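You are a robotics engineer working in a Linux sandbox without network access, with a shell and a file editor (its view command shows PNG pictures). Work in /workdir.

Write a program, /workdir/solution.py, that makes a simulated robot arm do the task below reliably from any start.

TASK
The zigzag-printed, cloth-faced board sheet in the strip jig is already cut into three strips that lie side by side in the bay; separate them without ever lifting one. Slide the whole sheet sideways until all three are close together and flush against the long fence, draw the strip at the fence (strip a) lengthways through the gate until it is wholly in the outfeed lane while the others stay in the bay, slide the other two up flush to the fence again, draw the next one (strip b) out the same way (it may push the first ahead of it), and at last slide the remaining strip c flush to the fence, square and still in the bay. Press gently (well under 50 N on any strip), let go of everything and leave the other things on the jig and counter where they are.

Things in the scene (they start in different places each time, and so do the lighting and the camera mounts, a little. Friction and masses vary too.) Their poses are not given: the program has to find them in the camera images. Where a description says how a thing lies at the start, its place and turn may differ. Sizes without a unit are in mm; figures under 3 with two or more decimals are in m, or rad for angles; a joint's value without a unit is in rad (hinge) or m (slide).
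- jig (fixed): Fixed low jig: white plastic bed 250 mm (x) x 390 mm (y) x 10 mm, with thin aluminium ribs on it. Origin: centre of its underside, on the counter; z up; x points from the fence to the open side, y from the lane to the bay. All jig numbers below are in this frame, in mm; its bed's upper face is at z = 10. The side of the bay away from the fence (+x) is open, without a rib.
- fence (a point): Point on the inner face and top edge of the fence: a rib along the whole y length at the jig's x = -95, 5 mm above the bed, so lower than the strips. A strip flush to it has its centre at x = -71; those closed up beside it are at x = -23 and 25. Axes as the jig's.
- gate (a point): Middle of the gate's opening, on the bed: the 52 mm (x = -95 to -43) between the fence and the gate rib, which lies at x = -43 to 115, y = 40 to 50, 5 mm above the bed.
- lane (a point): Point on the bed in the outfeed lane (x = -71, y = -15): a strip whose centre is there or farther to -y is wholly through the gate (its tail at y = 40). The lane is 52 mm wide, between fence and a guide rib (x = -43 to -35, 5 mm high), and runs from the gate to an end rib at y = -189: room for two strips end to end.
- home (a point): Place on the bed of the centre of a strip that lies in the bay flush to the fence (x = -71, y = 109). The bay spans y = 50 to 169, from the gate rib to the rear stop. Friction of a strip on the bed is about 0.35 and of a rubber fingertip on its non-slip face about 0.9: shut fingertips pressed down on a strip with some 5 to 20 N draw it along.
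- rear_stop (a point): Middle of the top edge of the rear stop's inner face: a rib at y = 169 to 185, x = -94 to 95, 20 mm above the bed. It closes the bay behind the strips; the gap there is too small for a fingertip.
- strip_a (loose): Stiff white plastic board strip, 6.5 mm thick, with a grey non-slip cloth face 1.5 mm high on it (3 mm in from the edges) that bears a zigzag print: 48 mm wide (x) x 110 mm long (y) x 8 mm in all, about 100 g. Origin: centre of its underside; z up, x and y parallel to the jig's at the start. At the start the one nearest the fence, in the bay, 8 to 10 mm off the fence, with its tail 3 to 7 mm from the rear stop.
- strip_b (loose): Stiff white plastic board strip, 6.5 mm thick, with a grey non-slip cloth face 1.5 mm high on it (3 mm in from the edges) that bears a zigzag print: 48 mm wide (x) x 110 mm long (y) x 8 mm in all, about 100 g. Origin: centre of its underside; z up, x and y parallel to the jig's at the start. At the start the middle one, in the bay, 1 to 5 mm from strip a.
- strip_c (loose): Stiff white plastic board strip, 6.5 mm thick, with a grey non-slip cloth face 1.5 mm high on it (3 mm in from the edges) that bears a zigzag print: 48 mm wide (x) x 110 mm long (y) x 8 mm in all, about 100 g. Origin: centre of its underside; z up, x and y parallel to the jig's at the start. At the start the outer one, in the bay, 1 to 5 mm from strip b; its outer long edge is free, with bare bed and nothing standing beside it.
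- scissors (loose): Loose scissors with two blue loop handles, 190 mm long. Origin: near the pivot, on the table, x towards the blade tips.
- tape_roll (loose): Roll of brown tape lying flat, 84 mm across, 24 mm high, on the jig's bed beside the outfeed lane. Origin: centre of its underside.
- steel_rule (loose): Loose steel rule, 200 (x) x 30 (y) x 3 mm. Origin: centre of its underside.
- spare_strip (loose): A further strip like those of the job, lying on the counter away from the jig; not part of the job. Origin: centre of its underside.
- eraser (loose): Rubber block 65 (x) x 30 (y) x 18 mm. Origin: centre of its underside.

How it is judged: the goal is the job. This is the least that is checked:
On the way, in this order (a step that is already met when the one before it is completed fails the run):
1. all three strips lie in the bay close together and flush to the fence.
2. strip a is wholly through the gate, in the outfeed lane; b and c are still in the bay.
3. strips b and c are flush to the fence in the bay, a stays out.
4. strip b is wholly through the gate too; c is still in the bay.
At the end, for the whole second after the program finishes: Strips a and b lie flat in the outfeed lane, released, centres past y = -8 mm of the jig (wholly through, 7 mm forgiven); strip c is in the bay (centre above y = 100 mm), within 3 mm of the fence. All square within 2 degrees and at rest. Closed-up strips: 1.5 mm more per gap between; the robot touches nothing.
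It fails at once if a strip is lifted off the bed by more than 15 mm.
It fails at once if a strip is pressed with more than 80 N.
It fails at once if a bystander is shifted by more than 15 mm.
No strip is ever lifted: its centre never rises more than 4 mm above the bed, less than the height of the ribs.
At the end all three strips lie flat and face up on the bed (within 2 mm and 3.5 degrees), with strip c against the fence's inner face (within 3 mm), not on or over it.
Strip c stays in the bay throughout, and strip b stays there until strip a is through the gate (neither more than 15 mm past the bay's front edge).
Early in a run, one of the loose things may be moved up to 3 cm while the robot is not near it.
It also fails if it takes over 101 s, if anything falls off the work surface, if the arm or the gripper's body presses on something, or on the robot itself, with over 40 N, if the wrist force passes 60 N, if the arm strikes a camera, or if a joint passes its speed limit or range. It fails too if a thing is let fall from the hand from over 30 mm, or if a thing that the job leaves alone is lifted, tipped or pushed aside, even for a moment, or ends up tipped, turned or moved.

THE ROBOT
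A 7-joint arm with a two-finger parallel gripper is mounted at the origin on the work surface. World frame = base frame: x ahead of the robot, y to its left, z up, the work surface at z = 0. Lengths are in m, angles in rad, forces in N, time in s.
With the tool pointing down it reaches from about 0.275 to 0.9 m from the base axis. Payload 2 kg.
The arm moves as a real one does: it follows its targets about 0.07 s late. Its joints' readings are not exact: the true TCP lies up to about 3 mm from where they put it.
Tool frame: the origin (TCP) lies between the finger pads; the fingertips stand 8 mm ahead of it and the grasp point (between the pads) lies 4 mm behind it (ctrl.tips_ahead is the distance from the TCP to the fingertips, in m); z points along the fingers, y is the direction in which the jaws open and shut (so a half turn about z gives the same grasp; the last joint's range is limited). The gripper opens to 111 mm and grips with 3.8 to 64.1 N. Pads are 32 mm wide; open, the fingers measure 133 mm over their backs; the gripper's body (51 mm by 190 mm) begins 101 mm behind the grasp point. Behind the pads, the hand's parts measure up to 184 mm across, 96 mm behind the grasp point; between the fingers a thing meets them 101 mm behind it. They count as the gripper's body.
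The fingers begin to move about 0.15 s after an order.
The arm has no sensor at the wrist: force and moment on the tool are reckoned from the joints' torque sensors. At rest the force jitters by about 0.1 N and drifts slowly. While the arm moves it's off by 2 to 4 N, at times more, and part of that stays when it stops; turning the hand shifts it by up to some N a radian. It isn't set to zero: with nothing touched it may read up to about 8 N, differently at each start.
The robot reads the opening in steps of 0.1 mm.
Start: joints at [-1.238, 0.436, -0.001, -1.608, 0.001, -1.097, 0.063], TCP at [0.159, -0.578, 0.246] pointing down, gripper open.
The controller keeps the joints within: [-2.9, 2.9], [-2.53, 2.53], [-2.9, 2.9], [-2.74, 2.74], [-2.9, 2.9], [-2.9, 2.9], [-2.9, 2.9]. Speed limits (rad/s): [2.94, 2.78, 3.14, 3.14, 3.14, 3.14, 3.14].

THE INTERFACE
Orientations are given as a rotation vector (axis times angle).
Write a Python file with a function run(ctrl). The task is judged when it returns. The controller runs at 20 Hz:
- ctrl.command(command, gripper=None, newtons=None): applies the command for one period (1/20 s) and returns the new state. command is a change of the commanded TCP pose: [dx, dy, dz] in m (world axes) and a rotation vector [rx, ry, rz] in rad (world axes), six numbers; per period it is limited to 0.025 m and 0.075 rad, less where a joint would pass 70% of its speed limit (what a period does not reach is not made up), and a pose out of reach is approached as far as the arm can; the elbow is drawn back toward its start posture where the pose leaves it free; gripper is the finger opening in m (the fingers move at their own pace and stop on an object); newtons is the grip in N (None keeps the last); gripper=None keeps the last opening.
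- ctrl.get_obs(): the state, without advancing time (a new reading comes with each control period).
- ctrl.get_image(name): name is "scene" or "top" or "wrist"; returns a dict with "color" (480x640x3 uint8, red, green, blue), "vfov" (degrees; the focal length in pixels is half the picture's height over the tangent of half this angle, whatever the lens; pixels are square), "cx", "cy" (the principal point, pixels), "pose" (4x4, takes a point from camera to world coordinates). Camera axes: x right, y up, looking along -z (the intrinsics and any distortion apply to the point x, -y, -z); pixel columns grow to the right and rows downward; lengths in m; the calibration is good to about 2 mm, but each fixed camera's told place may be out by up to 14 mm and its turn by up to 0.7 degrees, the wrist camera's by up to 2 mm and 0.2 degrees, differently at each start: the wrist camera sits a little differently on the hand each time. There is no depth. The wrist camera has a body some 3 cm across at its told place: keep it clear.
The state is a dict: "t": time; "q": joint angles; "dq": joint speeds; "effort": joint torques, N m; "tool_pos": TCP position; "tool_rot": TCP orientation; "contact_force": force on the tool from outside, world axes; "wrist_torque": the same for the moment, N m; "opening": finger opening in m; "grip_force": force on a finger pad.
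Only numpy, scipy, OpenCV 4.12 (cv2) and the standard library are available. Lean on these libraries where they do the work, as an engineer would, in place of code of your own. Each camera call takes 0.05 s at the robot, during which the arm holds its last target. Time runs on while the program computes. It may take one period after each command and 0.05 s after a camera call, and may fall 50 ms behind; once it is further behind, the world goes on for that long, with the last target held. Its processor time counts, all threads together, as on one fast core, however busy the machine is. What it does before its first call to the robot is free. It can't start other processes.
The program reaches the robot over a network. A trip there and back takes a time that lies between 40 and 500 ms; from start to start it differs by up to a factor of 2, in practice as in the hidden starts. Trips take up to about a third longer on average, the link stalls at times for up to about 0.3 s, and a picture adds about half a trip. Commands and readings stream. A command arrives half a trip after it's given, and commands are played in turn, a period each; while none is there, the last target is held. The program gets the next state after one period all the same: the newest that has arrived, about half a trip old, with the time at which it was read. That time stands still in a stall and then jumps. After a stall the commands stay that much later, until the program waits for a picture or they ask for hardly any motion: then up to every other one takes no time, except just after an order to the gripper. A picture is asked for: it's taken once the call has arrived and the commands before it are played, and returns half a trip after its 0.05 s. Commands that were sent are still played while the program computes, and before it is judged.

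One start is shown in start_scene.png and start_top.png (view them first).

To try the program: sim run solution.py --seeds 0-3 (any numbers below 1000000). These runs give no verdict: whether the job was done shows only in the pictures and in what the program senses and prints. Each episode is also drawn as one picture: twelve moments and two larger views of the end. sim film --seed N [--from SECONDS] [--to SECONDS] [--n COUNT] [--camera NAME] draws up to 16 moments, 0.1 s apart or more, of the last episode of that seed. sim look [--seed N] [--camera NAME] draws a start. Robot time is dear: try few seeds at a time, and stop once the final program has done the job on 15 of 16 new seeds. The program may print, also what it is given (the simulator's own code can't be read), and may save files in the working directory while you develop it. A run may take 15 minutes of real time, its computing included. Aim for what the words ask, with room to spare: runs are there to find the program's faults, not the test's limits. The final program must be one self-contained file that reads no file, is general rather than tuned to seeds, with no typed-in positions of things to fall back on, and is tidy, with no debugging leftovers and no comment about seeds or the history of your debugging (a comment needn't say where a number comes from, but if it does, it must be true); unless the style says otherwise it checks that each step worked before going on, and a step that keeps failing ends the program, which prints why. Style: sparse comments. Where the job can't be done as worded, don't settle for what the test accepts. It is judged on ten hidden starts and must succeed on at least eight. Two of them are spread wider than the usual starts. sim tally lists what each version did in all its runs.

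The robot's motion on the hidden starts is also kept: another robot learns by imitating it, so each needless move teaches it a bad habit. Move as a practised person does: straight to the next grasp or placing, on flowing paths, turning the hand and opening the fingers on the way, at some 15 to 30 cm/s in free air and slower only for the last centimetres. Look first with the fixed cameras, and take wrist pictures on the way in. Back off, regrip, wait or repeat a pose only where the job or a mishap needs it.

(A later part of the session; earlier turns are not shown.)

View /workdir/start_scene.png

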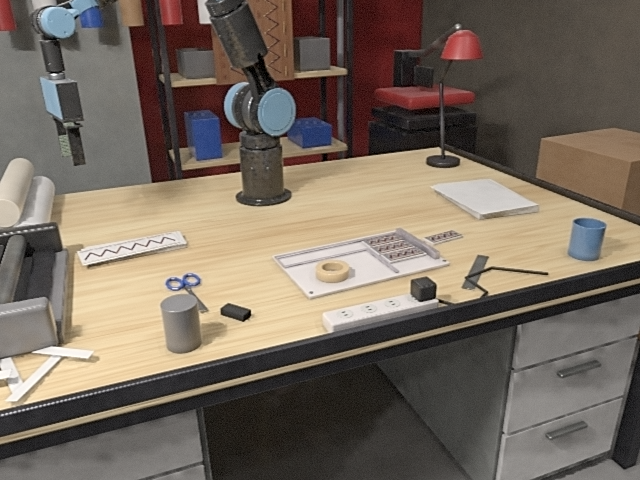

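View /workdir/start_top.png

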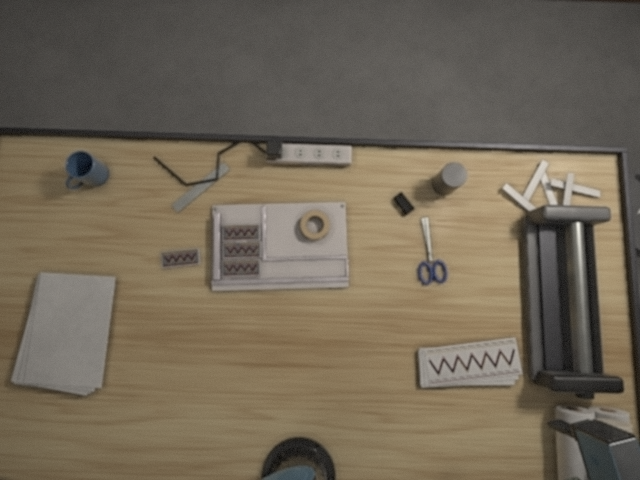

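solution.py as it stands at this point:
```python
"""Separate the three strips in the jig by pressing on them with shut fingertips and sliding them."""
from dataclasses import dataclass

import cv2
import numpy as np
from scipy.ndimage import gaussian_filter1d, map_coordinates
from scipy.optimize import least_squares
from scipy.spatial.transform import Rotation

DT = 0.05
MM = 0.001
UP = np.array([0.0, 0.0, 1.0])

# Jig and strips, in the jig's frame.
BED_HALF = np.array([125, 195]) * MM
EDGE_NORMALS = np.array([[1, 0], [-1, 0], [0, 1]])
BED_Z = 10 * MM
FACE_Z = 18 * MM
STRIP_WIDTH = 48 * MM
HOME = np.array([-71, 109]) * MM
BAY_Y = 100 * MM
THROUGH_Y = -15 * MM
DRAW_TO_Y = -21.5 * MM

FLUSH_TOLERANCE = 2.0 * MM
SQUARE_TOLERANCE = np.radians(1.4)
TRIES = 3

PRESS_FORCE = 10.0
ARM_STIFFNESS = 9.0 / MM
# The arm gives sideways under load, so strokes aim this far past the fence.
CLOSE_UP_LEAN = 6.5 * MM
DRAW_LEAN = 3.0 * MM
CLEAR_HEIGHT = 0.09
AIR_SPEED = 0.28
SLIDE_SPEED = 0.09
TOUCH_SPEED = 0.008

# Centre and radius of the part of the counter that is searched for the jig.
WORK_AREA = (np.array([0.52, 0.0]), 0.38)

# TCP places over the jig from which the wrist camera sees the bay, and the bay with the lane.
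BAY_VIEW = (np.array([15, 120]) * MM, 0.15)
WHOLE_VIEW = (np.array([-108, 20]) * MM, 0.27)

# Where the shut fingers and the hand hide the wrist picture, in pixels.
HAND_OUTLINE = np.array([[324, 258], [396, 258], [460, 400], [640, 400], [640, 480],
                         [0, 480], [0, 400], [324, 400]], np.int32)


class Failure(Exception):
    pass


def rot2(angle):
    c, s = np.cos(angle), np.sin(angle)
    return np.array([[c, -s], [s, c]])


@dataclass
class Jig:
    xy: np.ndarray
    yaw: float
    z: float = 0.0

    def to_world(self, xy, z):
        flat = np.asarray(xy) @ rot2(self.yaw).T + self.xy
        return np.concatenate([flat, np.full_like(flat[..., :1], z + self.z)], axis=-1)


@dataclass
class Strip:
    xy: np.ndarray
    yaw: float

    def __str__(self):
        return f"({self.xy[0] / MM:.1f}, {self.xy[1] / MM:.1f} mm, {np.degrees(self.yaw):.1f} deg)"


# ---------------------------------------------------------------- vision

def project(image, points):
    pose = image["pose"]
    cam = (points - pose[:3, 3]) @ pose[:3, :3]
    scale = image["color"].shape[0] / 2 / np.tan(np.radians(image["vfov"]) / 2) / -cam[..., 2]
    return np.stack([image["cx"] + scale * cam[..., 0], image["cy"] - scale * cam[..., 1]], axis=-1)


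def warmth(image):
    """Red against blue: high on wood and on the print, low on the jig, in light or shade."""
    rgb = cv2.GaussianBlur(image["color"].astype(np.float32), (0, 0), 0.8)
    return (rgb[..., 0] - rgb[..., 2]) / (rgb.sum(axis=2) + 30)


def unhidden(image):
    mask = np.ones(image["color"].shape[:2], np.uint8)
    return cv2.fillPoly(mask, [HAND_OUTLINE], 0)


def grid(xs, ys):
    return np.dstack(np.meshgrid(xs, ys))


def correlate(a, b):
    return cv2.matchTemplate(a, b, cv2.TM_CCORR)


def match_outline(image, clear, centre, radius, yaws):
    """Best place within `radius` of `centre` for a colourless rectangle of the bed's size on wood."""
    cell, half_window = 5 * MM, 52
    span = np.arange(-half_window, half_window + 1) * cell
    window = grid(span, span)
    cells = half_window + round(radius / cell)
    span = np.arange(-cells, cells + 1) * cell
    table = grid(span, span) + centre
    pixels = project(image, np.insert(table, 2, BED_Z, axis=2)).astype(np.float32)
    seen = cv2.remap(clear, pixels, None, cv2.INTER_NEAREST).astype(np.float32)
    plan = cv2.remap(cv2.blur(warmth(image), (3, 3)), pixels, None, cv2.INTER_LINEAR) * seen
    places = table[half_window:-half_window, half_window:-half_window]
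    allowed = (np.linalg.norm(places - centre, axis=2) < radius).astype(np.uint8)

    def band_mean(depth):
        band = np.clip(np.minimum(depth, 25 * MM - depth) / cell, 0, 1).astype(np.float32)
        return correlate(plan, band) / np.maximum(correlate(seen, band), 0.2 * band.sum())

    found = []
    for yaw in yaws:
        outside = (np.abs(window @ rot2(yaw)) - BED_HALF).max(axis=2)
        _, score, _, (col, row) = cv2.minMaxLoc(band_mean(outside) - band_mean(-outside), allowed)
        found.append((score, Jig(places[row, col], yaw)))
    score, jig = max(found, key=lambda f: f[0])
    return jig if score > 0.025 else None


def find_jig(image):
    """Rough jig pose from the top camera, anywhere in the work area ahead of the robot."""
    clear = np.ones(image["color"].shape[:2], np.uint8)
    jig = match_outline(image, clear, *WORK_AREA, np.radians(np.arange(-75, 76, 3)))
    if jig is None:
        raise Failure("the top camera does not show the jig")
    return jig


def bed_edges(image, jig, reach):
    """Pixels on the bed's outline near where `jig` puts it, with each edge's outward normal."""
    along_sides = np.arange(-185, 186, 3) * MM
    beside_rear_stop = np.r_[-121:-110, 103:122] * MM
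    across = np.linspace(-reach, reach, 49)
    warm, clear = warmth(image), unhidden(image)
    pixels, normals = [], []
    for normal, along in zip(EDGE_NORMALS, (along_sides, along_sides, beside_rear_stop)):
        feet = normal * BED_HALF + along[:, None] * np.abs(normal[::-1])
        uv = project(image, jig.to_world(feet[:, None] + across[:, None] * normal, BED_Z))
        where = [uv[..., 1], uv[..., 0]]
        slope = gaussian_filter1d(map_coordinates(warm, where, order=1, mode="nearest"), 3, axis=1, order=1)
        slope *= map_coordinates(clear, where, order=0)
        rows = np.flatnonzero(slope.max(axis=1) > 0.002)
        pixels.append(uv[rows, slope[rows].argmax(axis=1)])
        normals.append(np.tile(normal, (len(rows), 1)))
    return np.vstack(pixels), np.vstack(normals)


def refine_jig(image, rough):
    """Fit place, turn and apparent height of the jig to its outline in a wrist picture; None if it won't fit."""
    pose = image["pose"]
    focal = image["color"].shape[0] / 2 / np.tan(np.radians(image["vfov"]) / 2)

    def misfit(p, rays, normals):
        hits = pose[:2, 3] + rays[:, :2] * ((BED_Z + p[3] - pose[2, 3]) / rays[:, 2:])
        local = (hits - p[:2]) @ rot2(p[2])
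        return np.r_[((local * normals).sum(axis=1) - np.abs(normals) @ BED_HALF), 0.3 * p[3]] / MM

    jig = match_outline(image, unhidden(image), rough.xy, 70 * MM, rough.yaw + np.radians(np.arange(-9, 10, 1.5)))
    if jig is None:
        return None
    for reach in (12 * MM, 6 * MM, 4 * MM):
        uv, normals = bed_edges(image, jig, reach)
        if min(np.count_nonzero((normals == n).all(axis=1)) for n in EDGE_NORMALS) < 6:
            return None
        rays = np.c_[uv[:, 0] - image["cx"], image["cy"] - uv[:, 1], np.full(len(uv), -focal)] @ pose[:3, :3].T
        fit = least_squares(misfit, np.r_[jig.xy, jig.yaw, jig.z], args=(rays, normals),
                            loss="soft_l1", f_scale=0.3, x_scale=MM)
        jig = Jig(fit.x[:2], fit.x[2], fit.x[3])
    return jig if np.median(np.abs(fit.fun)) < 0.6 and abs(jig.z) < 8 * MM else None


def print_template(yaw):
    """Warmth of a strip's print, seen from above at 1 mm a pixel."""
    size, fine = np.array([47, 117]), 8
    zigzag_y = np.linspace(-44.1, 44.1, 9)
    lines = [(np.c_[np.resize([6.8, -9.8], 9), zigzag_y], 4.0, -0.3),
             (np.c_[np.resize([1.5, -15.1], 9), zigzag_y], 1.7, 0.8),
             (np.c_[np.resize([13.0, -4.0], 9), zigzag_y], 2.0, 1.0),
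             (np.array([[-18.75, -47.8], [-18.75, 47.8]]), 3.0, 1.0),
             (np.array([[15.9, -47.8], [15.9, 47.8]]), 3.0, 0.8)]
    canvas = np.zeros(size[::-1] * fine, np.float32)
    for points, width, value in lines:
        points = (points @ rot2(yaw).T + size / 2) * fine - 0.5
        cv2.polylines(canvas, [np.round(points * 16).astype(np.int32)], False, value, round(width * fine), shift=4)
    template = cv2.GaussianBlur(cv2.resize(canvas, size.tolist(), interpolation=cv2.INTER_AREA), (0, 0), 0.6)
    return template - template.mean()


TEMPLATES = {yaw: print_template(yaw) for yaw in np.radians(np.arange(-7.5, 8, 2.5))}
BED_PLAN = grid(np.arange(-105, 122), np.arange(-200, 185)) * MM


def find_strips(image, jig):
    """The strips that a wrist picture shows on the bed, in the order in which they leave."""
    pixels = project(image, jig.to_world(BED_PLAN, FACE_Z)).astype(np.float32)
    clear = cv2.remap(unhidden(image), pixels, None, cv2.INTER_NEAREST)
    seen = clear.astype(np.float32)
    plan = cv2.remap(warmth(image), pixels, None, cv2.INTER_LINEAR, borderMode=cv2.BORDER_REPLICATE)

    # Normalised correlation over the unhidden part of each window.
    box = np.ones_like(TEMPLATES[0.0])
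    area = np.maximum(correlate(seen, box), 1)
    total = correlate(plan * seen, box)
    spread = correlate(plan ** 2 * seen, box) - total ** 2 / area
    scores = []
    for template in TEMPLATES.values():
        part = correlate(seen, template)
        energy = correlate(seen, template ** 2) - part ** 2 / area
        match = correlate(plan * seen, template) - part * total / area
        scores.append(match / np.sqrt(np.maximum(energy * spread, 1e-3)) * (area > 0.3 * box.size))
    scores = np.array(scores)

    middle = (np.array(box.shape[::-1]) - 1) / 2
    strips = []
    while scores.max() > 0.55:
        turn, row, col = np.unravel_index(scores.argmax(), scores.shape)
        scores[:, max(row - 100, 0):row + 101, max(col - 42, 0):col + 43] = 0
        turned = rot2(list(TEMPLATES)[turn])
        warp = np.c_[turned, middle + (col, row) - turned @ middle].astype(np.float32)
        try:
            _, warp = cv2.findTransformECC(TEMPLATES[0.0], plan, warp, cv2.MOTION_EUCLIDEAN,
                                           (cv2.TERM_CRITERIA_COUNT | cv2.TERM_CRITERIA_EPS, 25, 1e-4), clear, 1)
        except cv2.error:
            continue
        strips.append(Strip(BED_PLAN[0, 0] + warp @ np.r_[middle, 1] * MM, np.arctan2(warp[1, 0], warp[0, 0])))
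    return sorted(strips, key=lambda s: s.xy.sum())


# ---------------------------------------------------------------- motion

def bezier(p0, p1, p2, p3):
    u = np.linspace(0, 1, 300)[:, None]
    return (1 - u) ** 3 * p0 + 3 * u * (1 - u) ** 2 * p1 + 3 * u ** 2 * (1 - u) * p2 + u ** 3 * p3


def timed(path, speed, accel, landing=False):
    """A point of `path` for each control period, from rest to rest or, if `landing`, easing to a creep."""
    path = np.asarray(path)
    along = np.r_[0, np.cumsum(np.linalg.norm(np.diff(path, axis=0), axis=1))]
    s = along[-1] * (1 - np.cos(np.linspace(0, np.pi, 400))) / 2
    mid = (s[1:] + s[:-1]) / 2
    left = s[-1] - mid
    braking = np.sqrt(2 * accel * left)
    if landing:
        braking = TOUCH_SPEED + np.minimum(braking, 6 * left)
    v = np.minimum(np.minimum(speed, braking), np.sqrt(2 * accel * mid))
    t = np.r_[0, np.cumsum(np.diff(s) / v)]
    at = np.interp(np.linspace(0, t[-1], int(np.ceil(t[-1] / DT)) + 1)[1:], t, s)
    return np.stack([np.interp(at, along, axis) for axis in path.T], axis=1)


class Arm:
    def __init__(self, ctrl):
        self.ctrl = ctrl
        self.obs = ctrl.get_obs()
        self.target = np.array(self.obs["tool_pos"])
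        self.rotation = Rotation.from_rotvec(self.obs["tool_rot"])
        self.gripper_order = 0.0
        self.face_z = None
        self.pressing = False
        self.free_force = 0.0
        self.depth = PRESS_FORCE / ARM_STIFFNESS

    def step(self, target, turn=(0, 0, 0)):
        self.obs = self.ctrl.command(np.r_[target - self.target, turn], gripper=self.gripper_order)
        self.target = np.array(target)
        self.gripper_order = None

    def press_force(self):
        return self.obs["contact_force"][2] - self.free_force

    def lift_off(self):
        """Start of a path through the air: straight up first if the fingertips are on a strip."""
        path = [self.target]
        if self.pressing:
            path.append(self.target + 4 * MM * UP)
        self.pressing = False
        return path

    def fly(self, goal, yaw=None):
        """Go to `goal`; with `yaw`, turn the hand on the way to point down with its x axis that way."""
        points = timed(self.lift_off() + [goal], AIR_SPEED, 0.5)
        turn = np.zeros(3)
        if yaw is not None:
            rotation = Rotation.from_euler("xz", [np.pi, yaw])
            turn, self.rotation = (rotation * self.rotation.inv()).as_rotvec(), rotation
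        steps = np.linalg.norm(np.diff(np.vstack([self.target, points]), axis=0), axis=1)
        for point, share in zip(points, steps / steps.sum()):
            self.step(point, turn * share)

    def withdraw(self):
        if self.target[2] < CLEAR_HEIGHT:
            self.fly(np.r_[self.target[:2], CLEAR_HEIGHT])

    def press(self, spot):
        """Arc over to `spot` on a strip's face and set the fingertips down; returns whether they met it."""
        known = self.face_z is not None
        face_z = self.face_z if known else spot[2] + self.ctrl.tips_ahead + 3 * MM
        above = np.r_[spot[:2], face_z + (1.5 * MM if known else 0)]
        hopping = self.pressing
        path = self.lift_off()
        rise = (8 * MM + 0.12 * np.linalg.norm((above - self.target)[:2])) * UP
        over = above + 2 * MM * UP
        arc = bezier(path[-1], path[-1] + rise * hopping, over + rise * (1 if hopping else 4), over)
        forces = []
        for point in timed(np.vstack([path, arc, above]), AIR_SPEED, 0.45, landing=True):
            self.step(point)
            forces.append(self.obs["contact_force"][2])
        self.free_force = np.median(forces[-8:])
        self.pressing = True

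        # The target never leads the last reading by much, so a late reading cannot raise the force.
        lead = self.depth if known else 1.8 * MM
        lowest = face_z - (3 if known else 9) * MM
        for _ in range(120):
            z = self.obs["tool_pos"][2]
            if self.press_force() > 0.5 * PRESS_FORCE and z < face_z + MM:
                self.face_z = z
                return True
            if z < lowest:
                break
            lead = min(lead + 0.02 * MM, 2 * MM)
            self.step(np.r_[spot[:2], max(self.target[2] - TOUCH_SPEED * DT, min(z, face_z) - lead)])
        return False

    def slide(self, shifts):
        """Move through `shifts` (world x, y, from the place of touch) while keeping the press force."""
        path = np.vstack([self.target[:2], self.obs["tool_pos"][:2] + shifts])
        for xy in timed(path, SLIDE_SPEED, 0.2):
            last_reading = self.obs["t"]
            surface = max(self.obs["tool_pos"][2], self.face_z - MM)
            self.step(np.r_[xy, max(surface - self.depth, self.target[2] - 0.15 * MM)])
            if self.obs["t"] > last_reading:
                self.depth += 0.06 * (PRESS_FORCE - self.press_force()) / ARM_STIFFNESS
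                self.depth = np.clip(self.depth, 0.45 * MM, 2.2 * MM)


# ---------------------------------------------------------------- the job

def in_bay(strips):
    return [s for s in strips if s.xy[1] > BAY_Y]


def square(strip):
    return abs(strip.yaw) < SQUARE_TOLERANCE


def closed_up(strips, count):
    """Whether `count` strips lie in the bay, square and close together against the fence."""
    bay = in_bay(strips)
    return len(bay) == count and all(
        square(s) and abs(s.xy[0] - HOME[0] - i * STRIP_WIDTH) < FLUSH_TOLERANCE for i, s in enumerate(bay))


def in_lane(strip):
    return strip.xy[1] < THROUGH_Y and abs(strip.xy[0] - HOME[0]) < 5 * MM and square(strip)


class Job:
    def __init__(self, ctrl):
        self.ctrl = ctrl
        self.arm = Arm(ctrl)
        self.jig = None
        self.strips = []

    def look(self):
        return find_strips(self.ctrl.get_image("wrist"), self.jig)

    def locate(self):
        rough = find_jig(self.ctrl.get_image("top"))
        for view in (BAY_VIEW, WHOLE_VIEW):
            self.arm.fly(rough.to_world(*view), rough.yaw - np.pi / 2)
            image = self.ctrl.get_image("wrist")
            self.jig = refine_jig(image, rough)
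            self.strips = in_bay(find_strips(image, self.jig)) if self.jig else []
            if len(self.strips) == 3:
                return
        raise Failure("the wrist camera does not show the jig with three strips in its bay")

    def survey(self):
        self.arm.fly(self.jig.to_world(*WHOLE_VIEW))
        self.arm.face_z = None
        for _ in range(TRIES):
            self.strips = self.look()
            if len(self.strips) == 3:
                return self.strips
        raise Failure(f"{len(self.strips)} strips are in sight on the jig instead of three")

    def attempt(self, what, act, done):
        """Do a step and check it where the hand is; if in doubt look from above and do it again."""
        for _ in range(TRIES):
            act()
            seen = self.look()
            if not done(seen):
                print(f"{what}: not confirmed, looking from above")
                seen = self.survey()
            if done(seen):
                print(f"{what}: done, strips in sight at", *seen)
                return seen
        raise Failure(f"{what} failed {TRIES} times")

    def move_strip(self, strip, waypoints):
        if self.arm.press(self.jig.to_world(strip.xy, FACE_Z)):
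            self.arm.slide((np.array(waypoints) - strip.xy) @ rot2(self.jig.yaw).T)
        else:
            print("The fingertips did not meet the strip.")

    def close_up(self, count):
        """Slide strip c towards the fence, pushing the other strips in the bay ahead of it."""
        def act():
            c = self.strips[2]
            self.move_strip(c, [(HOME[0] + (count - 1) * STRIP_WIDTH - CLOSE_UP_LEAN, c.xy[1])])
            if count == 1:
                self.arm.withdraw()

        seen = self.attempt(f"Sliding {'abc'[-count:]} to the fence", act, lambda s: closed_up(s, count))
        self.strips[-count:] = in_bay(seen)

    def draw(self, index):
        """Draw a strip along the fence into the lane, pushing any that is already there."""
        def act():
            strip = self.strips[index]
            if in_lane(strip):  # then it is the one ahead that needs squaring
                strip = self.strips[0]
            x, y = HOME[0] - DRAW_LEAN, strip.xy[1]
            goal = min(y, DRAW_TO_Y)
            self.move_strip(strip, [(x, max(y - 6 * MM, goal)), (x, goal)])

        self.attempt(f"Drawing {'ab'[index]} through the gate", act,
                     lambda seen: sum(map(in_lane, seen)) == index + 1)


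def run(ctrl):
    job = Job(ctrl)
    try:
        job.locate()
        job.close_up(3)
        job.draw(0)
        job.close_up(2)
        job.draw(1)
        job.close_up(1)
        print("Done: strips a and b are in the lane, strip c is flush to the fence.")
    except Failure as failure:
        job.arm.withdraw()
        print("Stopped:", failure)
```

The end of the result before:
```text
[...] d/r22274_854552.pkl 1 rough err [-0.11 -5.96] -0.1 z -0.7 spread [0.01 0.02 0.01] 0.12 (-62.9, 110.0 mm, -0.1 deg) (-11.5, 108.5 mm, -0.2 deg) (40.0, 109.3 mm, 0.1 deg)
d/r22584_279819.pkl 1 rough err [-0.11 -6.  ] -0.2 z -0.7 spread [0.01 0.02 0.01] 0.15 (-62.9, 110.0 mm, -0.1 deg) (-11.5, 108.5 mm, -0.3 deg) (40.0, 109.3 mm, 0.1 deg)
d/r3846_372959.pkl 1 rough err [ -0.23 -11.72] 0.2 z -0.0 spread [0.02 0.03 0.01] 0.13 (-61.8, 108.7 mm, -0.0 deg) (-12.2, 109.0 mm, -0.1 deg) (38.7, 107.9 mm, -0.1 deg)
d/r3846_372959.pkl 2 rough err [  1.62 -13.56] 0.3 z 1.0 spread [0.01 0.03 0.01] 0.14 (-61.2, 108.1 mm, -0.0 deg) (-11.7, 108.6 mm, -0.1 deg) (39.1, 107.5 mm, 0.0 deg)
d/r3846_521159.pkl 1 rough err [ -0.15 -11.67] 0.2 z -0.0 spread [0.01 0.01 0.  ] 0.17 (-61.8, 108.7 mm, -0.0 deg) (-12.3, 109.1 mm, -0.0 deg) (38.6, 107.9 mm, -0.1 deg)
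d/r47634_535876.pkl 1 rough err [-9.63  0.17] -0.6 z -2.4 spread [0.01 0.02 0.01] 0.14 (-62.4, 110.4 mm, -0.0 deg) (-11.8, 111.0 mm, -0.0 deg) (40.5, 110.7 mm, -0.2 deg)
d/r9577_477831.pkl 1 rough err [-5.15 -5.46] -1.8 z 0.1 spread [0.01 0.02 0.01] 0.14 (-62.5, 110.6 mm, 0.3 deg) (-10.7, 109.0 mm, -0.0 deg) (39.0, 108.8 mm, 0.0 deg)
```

```bash
cd /workdir; cat > t8.py <<'E'
import pickle,glob,numpy as np
src=open('solution.py').read().replace("        turn, row, col = np.unravel","        SC.append(round(float(scores.max()),2))\n        turn, row, col = np.unravel").replace("    return sorted(strips,","    SC.append(('next',round(float(scores.max()),2)))\n    return sorted(strips,")
G={'SC':[]};exec(src,G)
for fn in sorted(glob.glob('d/r*.pkl')):
    D=pickle.load(open(fn,'rb'));j=G['refine_jig'](D['im'][1][1],G['find_jig'](D['im'][0][1]))
    G['SC'].clear()
    for n,im,_ in D['im'][1:7]:G['find_strips'](im,j)
    print(*G['SC'])
E
python3 t8.py; sim run solution.py --seeds 105 | sed 's/done, strips in sight at//; s/(forces.*limit)//'
```

```text
0.89 0.89 0.89 ('next', 0.31) 0.78 0.76 0.74 ('next', 0.25)
0.9 0.87 0.86 ('next', 0.25) 0.92 0.91 0.84 ('next', 0.3) 0.92 ('next', 0.24) 0.92 0.91 0.87 ('next', 0.31) 0.94 0.93 ('next', 0.24) 0.93 0.91 ('next', 0.3)
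0.89 0.89 0.86 ('next', 0.31) 0.94 0.88 0.88 ('next', 0.3) 0.88 ('next', 0.23) 0.95 0.91 0.88 ('next', 0.29) 0.92 0.89 ('next', 0.24) 0.94 0.93 ('next', 0.27)
0.9 0.89 0.86 ('next', 0.27) 0.93 0.9 0.89 ('next', 0.33) 0.92 ('next', 0.23) 0.91 0.9 0.88 ('next', 0.31) 0.94 0.91 ('next', 0.23) 0.93 0.91 ('next', 0.23)
0.9 0.89 0.88 ('next', 0.34) 0.74 0.74 0.72 ('next', 0.24) 0.94 0.93 0.92 ('next', 0.33) 0.74 0.73 0.68 ('next', 0.28) 0.91 0.9 0.89 ('next', 0.35) 0.74 0.74 0.73 ('next', 0.27)
0.91 0.88 0.88 ('next', 0.34) 0.73 0.7 ('next', 0.4)
0.91 0.87 0.86 ('next', 0.35) 0.95 0.93 0.91 ('next', 0.31) 0.93 ('next', 0.28) 0.93 0.88 0.88 ('next', 0.32) 0.94 0.92 ('next', 0.28) 0.92 0.92 ('next', 0.31)
0.9 0.9 0.84 ('next', 0.25) 0.94 0.92 0.88 ('next', 0.3) 0.9 ('next', 0.4) 0.94 0.92 0.92 ('next', 0.3) 0.9 0.87 ('next', 0.39) 0.92 0.92 ('next', 0.26)
seed 105: ran (23.28 s, 0.26 s of it while the program computed)
  peaks : {'wrist_N': 19.53, 'joint_speed': 0.23}
  printed:
    Sliding abc to the fence:  (-71.6, 107.4 mm, 0.1 deg) (-23.4, 107.6 mm, 0.1 deg) (25.1, 107.4 mm, -0.3 deg)
    Drawing a through the gate:  (-72.1, -19.1 mm, -0.2 deg)
    Sliding bc to the fence:  (-71.1, -20.8 mm, 0.3 deg) (-71.4, 107.2 mm, 0.1 deg) (-22.9, 107.1 mm, -0.3 deg)
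    Drawing b through the gate:  (-72.5, -131.4 mm, 0.1 deg) (-72.3, -20.9 mm, -0.4 deg)
    Sliding c to the fence:  (-70.9, -21.1 mm, 0.0 deg) (-70.9, 107.1 mm, -0.1 deg)
    Done: strips a and b are in the lane, strip c is flush to the fence.
seed 105 drawn, picture: /workdir/pics/film_26_105.png
1 run
```

```bash
cd /workdir; sim run solution.py --seeds 200-207 | sed 's/done, strips in sight at//; s/(forces.*limit)//'
```

```text
seed 200: ran (23.15 s, 0.28 s of it while the program computed)
  peaks : {'wrist_N': 17.96, 'joint_speed': 0.25}
  printed:
    Sliding abc to the fence:  (-71.1, 108.4 mm, 0.1 deg) (-23.1, 107.7 mm, 0.1 deg) (25.2, 110.0 mm, -0.2 deg)
    Drawing a through the gate:  (-71.9, -18.1 mm, -0.1 deg)
    Sliding bc to the fence:  (-70.7, -19.7 mm, 0.3 deg) (-71.0, 107.6 mm, 0.1 deg) (-22.8, 110.0 mm, -0.2 deg)
    Drawing b through the gate:  (-72.1, -129.9 mm, -0.1 deg) (-71.8, -19.7 mm, -0.3 deg)
    Sliding c to the fence:  (-70.6, -20.1 mm, 0.0 deg) (-70.8, 110.4 mm, -0.2 deg)
    Done: strips a and b are in the lane, strip c is flush to the fence.
seed 201: ran (21.95 s, 0.24 s of it while the program computed)
  peaks : {'wrist_N': 20.2, 'joint_speed': 0.21}
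  printed:
    Sliding abc to the fence:  (-71.0, 108.2 mm, 0.1 deg) (-22.8, 109.7 mm, 0.1 deg) (25.4, 105.6 mm, -0.2 deg)
    Drawing a through the gate:  (-71.4, -21.2 mm, -0.1 deg)
    Sliding bc to the fence:  (-70.6, -21.8 mm, 0.1 deg) (-70.7, 108.8 mm, 0.1 deg) (-22.5, 104.8 mm, -0.2 deg)
    Drawing b through the gate:  (-71.4, -130.2 mm, 0.0 deg) (-71.4, -19.9 mm, -0.2 deg)
    Sliding c to the fence:  (-70.4, -19.8 mm, 0.1 deg) (-70.4, 104.8 mm, -0.2 deg)
    Done: strips a and b are in the lane, strip c is flush to the fence.
seed 202: ran (22.16 s, 0.34 s of it while the program computed)
  peaks : {'wrist_N': 22.32, 'joint_speed': 0.25}
  printed:
    Sliding abc to the fence:  (-70.9, 108.0 mm, 0.1 deg) (-22.7, 109.8 mm, 0.1 deg) (25.7, 107.5 mm, -0.2 deg)
    Drawing a through the gate:  (-71.4, -19.4 mm, -0.2 deg)
    Sliding bc to the fence:  (-70.3, -20.3 mm, 0.3 deg) (-70.6, 109.5 mm, 0.1 deg) (-22.2, 107.4 mm, -0.2 deg)
    Drawing b through the gate:  (-71.4, -131.7 mm, 0.1 deg) (-71.4, -21.4 mm, -0.2 deg)
    Sliding c to the fence:  (-70.3, -21.2 mm, 0.1 deg) (-70.3, 107.7 mm, -0.2 deg)
    Done: strips a and b are in the lane, strip c is flush to the fence.
seed 203: ran (22.47 s, 0.29 s of it while the program computed)
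  peaks : {'wrist_N': 18.72, 'joint_speed': 0.25}
  printed:
    Sliding abc to the fence:  (-71.1, 109.8 mm, 0.0 deg) (-23.0, 106.3 mm, 0.1 deg) (25.2, 107.4 mm, -0.2 deg)
    Drawing a through the gate:  (-71.7, -18.7 mm, -0.1 deg)
    Sliding bc to the fence:  (-70.8, -20.1 mm, 0.2 deg) (-70.9, 106.1 mm, 0.1 deg) (-22.7, 107.3 mm, -0.2 deg)
    Drawing b through the gate:  (-72.0, -130.4 mm, -0.0 deg) (-71.7, -20.1 mm, -0.4 deg)
    Sliding c to the fence:  (-71.0, -20.4 mm, -0.1 deg) (-70.9, 107.6 mm, -0.2 deg)
    Done: strips a and b are in the lane, strip c is flush to the fence.
seed 204: ran (22.54 s, 0.38 s of it while the program computed)
  peaks : {'wrist_N': 21.15, 'joint_speed': 0.24}
  printed:
    Sliding abc to the fence:  (-71.0, 107.0 mm, 0.1 deg) (-22.9, 109.0 mm, 0.0 deg) (25.3, 106.8 mm, -0.3 deg)
    Drawing a through the gate:  (-71.9, -18.7 mm, -0.2 deg)
    Sliding bc to the fence:  (-70.6, -20.1 mm, 0.3 deg) (-70.8, 108.7 mm, 0.1 deg) (-22.6, 106.6 mm, -0.2 deg)
    Drawing b through the gate:  (-72.1, -130.9 mm, 0.0 deg) (-71.9, -20.6 mm, -0.3 deg)
    Sliding c to the fence:  (-70.6, -20.4 mm, -0.0 deg) (-70.5, 106.9 mm, -0.2 deg)
    Done: strips a and b are in the lane, strip c is flush to the fence.
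seed 205: ran (22.86 s, 0.44 s of it while the program computed)
  peaks : {'wrist_N': 19.79, 'joint_speed': 0.26}
  printed:
    Sliding abc to the fence:  (-70.8, 106.8 mm, 0.1 deg) (-22.7, 110.1 mm, 0.1 deg) (25.6, 109.7 mm, -0.1 deg)
    Drawing a through the gate:  (-71.3, -19.4 mm, -0.2 deg)
    Sliding bc to the fence:  (-70.3, -19.9 mm, 0.5 deg) (-70.6, 109.9 mm, 0.1 deg) (-22.4, 109.6 mm, -0.1 deg)
    Drawing b through the gate:  (-71.4, -131.3 mm, 0.1 deg) (-71.3, -20.9 mm, -0.2 deg)
    Sliding c to the fence:  (-70.6, -20.6 mm, -0.1 deg) (-70.5, 110.2 mm, -0.1 deg)
    Done: strips a and b are in the lane, strip c is flush to the fence.
seed 206: ran (22.92 s, 0.35 s of it while the program computed)
  peaks : {'wrist_N': 22.17, 'joint_speed': 0.26}
  printed:
    Sliding abc to the fence:  (-71.1, 106.9 mm, 0.2 deg) (-23.0, 109.9 mm, 0.2 deg) (25.3, 106.9 mm, -0.1 deg)
    Drawing a through the gate:  (-71.5, -18.6 mm, -0.1 deg)
    Sliding bc to the fence:  (-70.3, -20.1 mm, 0.5 deg) (-70.9, 109.9 mm, 0.2 deg) (-22.7, 107.0 mm, -0.1 deg)
    Drawing b through the gate:  (-71.9, -130.9 mm, 0.1 deg) (-71.9, -20.6 mm, -0.3 deg)
    Sliding c to the fence:  (-70.7, -20.5 mm, -0.2 deg) (-70.7, 107.5 mm, -0.2 deg)
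    Done: strips a and b are in the lane, strip c is flush to the fence.
seed 207: ran (22.32 s, 0.3 s of it while the program computed)
  peaks : {'wrist_N': 19.71, 'joint_speed': 0.24}
  printed:
    Sliding abc to the fence:  (-71.0, 108.1 mm, 0.1 deg) (-23.1, 110.1 mm, 0.1 deg) (25.1, 108.1 mm, -0.2 deg)
    Drawing a through the gate:  (-71.9, -19.6 mm, -0.2 deg)
    Sliding bc to the fence:  (-70.8, -19.8 mm, 0.2 deg) (-70.9, 109.6 mm, 0.1 deg) (-22.8, 107.6 mm, -0.2 deg)
    Drawing b through the gate:  (-72.0, -129.1 mm, 0.0 deg) (-71.8, -18.9 mm, -0.2 deg)
    Sliding c to the fence:  (-70.7, -18.6 mm, 0.1 deg) (-70.7, 107.8 mm, -0.1 deg)
    Done: strips a and b are in the lane, strip c is flush to the fence.
seed 200 drawn, picture: /workdir/pics/film_34_200.png
seed 201 drawn, picture: /workdir/pics/film_34_201.png
seed 202 drawn, picture: /workdir/pics/film_34_202.png
seed 203 drawn, picture: /workdir/pics/film_34_203.png
seed 204 drawn, picture: /workdir/pics/film_34_204.png
seed 205 drawn, picture: /workdir/pics/film_34_205.png
seed 206 drawn, picture: /workdir/pics/film_34_206.png
seed 207 drawn, picture: /workdir/pics/film_34_207.png
8 run
```

```bash
cd /workdir; sim run solution.py --seeds 208-215 | sed 's/done, strips in sight at//; s/(forces.*limit)//'; python3 -c "
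import cv2,numpy as np,glob
I=[cv2.resize(cv2.imread(glob.glob(f'pics/film_*_{s}.png')[0])[675:],None,fx=.5,fy=.5,interpolation=cv2.INTER_AREA) for s in range(200,216)]
I+= [I[0]*0]*2
cv2.imwrite('m.png',np.vstack([np.hstack(I[i:i+3]) for i in range(0,18,3)]))"; sim tally
```

View /workdir/m.png

```text
seed 208: ran (22.66 s, 0.22 s of it while the program computed)
  peaks : {'wrist_N': 19.84, 'joint_speed': 0.22}
  printed:
    Sliding abc to the fence:  (-70.8, 106.4 mm, 0.2 deg) (-22.8, 106.8 mm, 0.2 deg) (25.4, 106.1 mm, -0.1 deg)
    Drawing a through the gate:  (-71.7, -20.7 mm, -0.2 deg)
    Sliding bc to the fence:  (-70.6, -21.2 mm, 0.2 deg) (-70.7, 106.1 mm, 0.0 deg) (-22.6, 105.3 mm, -0.2 deg)
    Drawing b through the gate:  (-71.8, -128.7 mm, 0.0 deg) (-71.6, -18.5 mm, -0.2 deg)
    Sliding c to the fence:  (-70.6, -18.4 mm, 0.0 deg) (-70.5, 105.4 mm, -0.2 deg)
    Done: strips a and b are in the lane, strip c is flush to the fence.
seed 209: ran (22.15 s, 0.3 s of it while the program computed)
  peaks : {'wrist_N': 22.05, 'joint_speed': 0.26}
  printed:
    Sliding abc to the fence:  (-70.7, 109.8 mm, 0.0 deg) (-22.7, 108.5 mm, -0.0 deg) (25.5, 109.0 mm, -0.2 deg)
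    Drawing a through the gate:  (-71.6, -18.8 mm, -0.2 deg)
    Sliding bc to the fence:  (-70.5, -20.2 mm, 0.3 deg) (-70.6, 108.5 mm, -0.0 deg) (-22.4, 109.2 mm, -0.2 deg)
    Drawing b through the gate:  (-71.8, -130.7 mm, 0.0 deg) (-71.7, -20.5 mm, -0.2 deg)
    Sliding c to the fence:  (-70.6, -20.3 mm, -0.0 deg) (-70.5, 109.7 mm, -0.2 deg)
    Done: strips a and b are in the lane, strip c is flush to the fence.
seed 210: ran (23.66 s, 0.26 s of it while the program computed)
  peaks : {'wrist_N': 19.28, 'joint_speed': 0.23}
  printed:
    Sliding abc to the fence:  (-71.1, 109.1 mm, 0.1 deg) (-23.1, 109.3 mm, 0.1 deg) (25.2, 110.1 mm, -0.2 deg)
    Drawing a through the gate:  (-72.0, -19.5 mm, -0.2 deg)
    Sliding bc to the fence:  (-70.6, -20.6 mm, 0.5 deg) (-70.9, 108.8 mm, 0.1 deg) (-22.7, 109.7 mm, -0.2 deg)
    Drawing b through the gate:  (-72.1, -130.4 mm, 0.0 deg) (-72.0, -20.0 mm, -0.2 deg)
    Sliding c to the fence:  (-70.7, -20.1 mm, -0.1 deg) (-70.6, 109.7 mm, -0.1 deg)
    Done: strips a and b are in the lane, strip c is flush to the fence.
seed 211: ran (23.16 s, 0.22 s of it while the program computed)
  peaks : {'wrist_N': 21.24, 'joint_speed': 0.25}
  printed:
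    Sliding abc to the fence:  (-71.1, 110.3 mm, 0.1 deg) (-23.0, 108.7 mm, 0.0 deg) (25.3, 108.9 mm, -0.3 deg)
    Drawing a through the gate:  (-71.4, -19.4 mm, -0.2 deg)
    Sliding bc to the fence:  (-70.6, -20.2 mm, 0.4 deg) (-70.8, 108.5 mm, 0.1 deg) (-22.6, 108.7 mm, -0.2 deg)
    Drawing b through the gate:  (-71.6, -131.3 mm, 0.0 deg) (-71.4, -21.0 mm, -0.2 deg)
    Sliding c to the fence:  (-70.7, -20.8 mm, -0.0 deg) (-70.6, 109.0 mm, -0.2 deg)
    Done: strips a and b are in the lane, strip c is flush to the fence.
seed 212: ran (23.13 s, 0.39 s of it while the program computed)
  peaks : {'wrist_N': 19.55, 'joint_speed': 0.23}
  printed:
    Sliding abc to the fence:  (-71.7, 106.5 mm, 0.3 deg) (-23.5, 108.7 mm, 0.2 deg) (25.0, 107.5 mm, -0.2 deg)
    Drawing a through the gate:  (-72.2, -20.7 mm, -0.1 deg)
    Sliding bc to the fence:  (-71.0, -21.9 mm, 0.4 deg) (-71.4, 108.2 mm, 0.2 deg) (-22.9, 107.1 mm, -0.2 deg)
    Drawing b through the gate:  (-72.2, -130.5 mm, 0.1 deg) (-72.1, -20.0 mm, -0.2 deg)
    Sliding c to the fence:  (-70.8, -20.0 mm, 0.1 deg) (-70.8, 107.3 mm, -0.1 deg)
    Done: strips a and b are in the lane, strip c is flush to the fence.
seed 213: ran (21.98 s, 0.28 s of it while the program computed)
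  peaks : {'wrist_N': 23.52, 'joint_speed': 0.26}
  printed:
    Sliding abc to the fence:  (-70.8, 109.8 mm, 0.1 deg) (-22.8, 109.0 mm, 0.1 deg) (25.3, 108.4 mm, -0.1 deg)
    Drawing a through the gate:  (-71.4, -18.4 mm, -0.1 deg)
    Sliding bc to the fence:  (-70.6, -18.6 mm, 0.2 deg) (-70.7, 108.8 mm, 0.1 deg) (-22.6, 108.3 mm, -0.1 deg)
    Drawing b through the gate:  (-71.5, -129.3 mm, 0.1 deg) (-71.4, -19.0 mm, -0.1 deg)
    Sliding c to the fence:  (-70.6, -18.7 mm, -0.0 deg) (-70.5, 108.7 mm, -0.1 deg)
    Done: strips a and b are in the lane, strip c is flush to the fence.
seed 214: ran (23.98 s, 0.4 s of it while the program computed)
  peaks : {'wrist_N': 19.42, 'joint_speed': 0.23}
  printed:
    Sliding abc to the fence:  (-71.0, 106.9 mm, 0.3 deg) (-22.7, 109.4 mm, 0.2 deg) (25.7, 109.1 mm, -0.1 deg)
    Drawing a through the gate:  (-71.1, -20.1 mm, -0.2 deg)
    Sliding bc to the fence:  (-70.1, -21.2 mm, 0.5 deg) (-70.6, 108.8 mm, 0.2 deg) (-22.2, 108.7 mm, -0.1 deg)
    Drawing b through the gate:  (-71.1, -130.1 mm, 0.1 deg) (-71.1, -19.7 mm, -0.2 deg)
    Sliding c to the fence:  (-70.2, -19.6 mm, -0.0 deg) (-70.3, 108.8 mm, -0.1 deg)
    Done: strips a and b are in the lane, strip c is flush to the fence.
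seed 215: ran (22.03 s, 0.26 s of it while the program computed)
  peaks : {'wrist_N': 18.78, 'joint_speed': 0.22}
  printed:
    Sliding abc to the fence:  (-71.5, 106.0 mm, 0.2 deg) (-23.4, 106.6 mm, 0.1 deg) (24.9, 107.5 mm, -0.2 deg)
    Drawing a through the gate:  (-72.5, -20.0 mm, -0.3 deg)
    Sliding bc to the fence:  (-71.0, -20.6 mm, 0.3 deg) (-71.3, 105.7 mm, 0.1 deg) (-23.0, 106.6 mm, -0.3 deg)
    Drawing b through the gate:  (-72.6, -129.8 mm, -0.1 deg) (-72.3, -19.5 mm, -0.4 deg)
    Sliding c to the fence:  (-70.7, -19.3 mm, -0.1 deg) (-70.8, 106.7 mm, -0.2 deg)
    Done: strips a and b are in the lane, strip c is flush to the fence.
seed 208 drawn, picture: /workdir/pics/film_42_208.png
seed 209 drawn, picture: /workdir/pics/film_42_209.png
seed 210 drawn, picture: /workdir/pics/film_42_210.png
seed 211 drawn, picture: /workdir/pics/film_42_211.png
seed 212 drawn, picture: /workdir/pics/film_42_212.png
seed 213 drawn, picture: /workdir/pics/film_42_213.png
seed 214 drawn, picture: /workdir/pics/film_42_214.png
seed 215 drawn, picture: /workdir/pics/film_42_215.png
8 run
version 1, probe.py: 6 runs, on seeds 0-5; peak wrist force 0 N, highest fall 0 mm, largest shift of a thing to be left alone 0 mm
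version 2, probe2.py: 1 runs, on seeds 0; peak wrist force 16 N, highest fall 0 mm, largest shift of a thing to be left alone 0 mm
version 3, dev.py: 2 runs, on seeds 0,4; peak wrist force 30 N, highest fall 0 mm, largest shift of a thing to be left alone 0 mm
version 4, dev.py: 3 runs, on seeds 0,5,7; peak wrist force 23 N, highest fall 0 mm, largest shift of a thing to be left alone 0 mm
version 5, dev.py: 1 runs, on seeds 8; peak wrist force 1 N, highest fall 0 mm, largest shift of a thing to be left alone 0 mm
version 6, dev.py: 1 runs, on seeds 8; peak wrist force 28 N, highest fall 0 mm, largest shift of a thing to be left alone 0 mm
version 7, solution.py: 10 runs, on seeds 100-109; peak wrist force 22 N, highest fall 0 mm, largest shift of a thing to be left alone 0 mm
version 8, dev.py: 1 runs, on seeds 105; peak wrist force 1 N, highest fall 0 mm, largest shift of a thing to be left alone 0 mm
version 9, solution.py as it stands: 17 runs, on seeds 105,200-215; peak wrist force 24 N, highest fall 0 mm, largest shift of a thing to be left alone 0 mm
```

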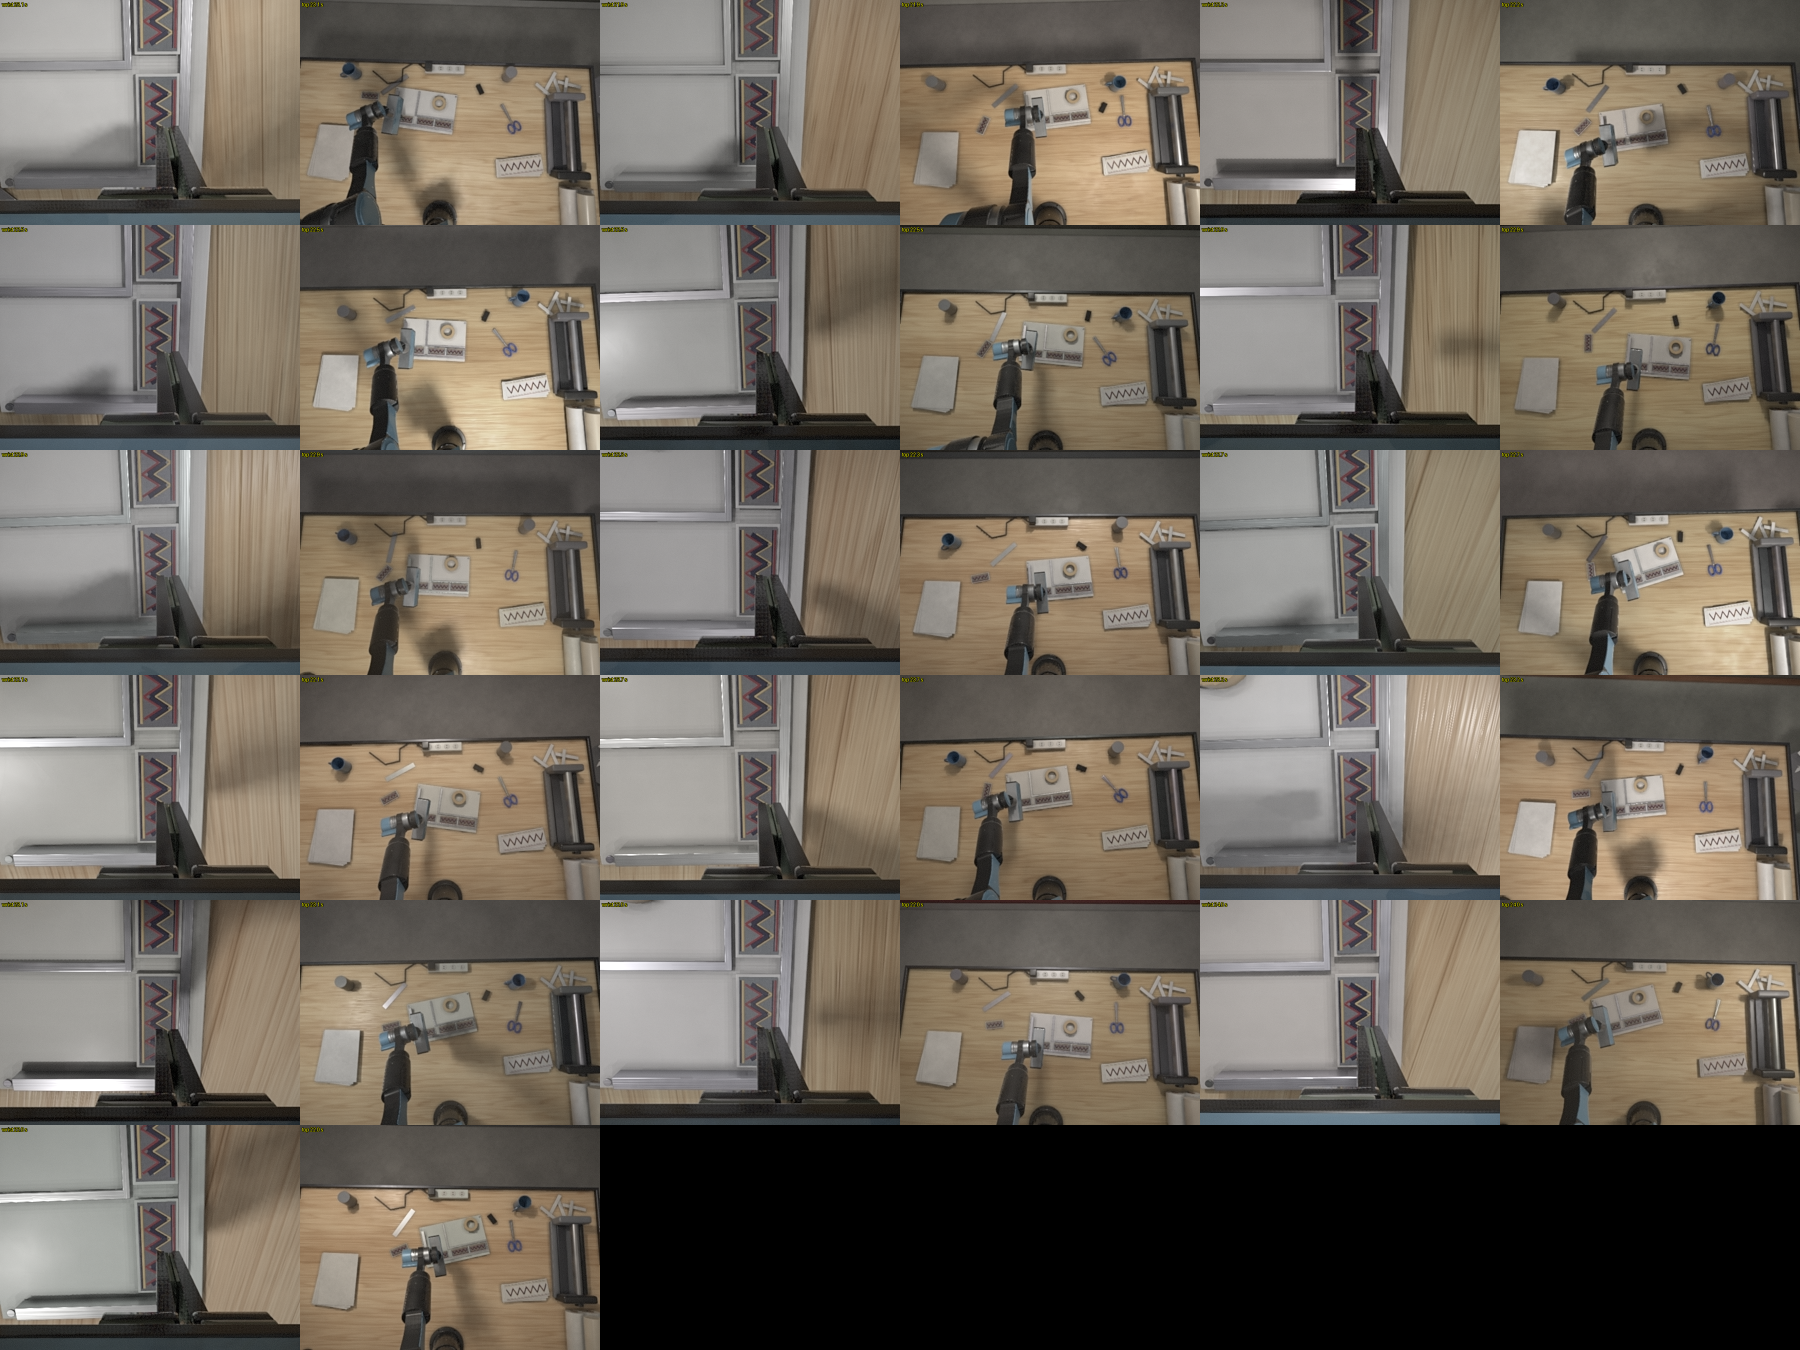

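```bash
cd /workdir; rm -rf t?.py pl.py probe*.py common.py wrap.py fault.py dev.py m.png m2.png d __pycache__; ls; grep -n "#" solution.py; grep -nE "open\(|pickle|seed" solution.py
```

```text
pics
solution.py
start_scene.png
start_top.png
14:# Jig and strips, in the jig's frame.
31:# The arm gives sideways under load, so strokes aim this far past the fence.
39:# Centre and radius of the part of the counter that is searched for the jig.
42:# TCP places over the jig from which the wrist camera sees the bay, and the bay with the lane.
46:# Where the shut fingers and the hand hide the wrist picture, in pixels.
80:# ---------------------------------------------------------------- vision
215:    # Normalised correlation over the unhidden part of each window.
244:# ---------------------------------------------------------------- motion
327:        # The target never leads the last reading by much, so a late reading cannot raise the force.
353:# ---------------------------------------------------------------- the job
438:            if in_lane(strip):  # then it is the one ahead that needs squaring
```

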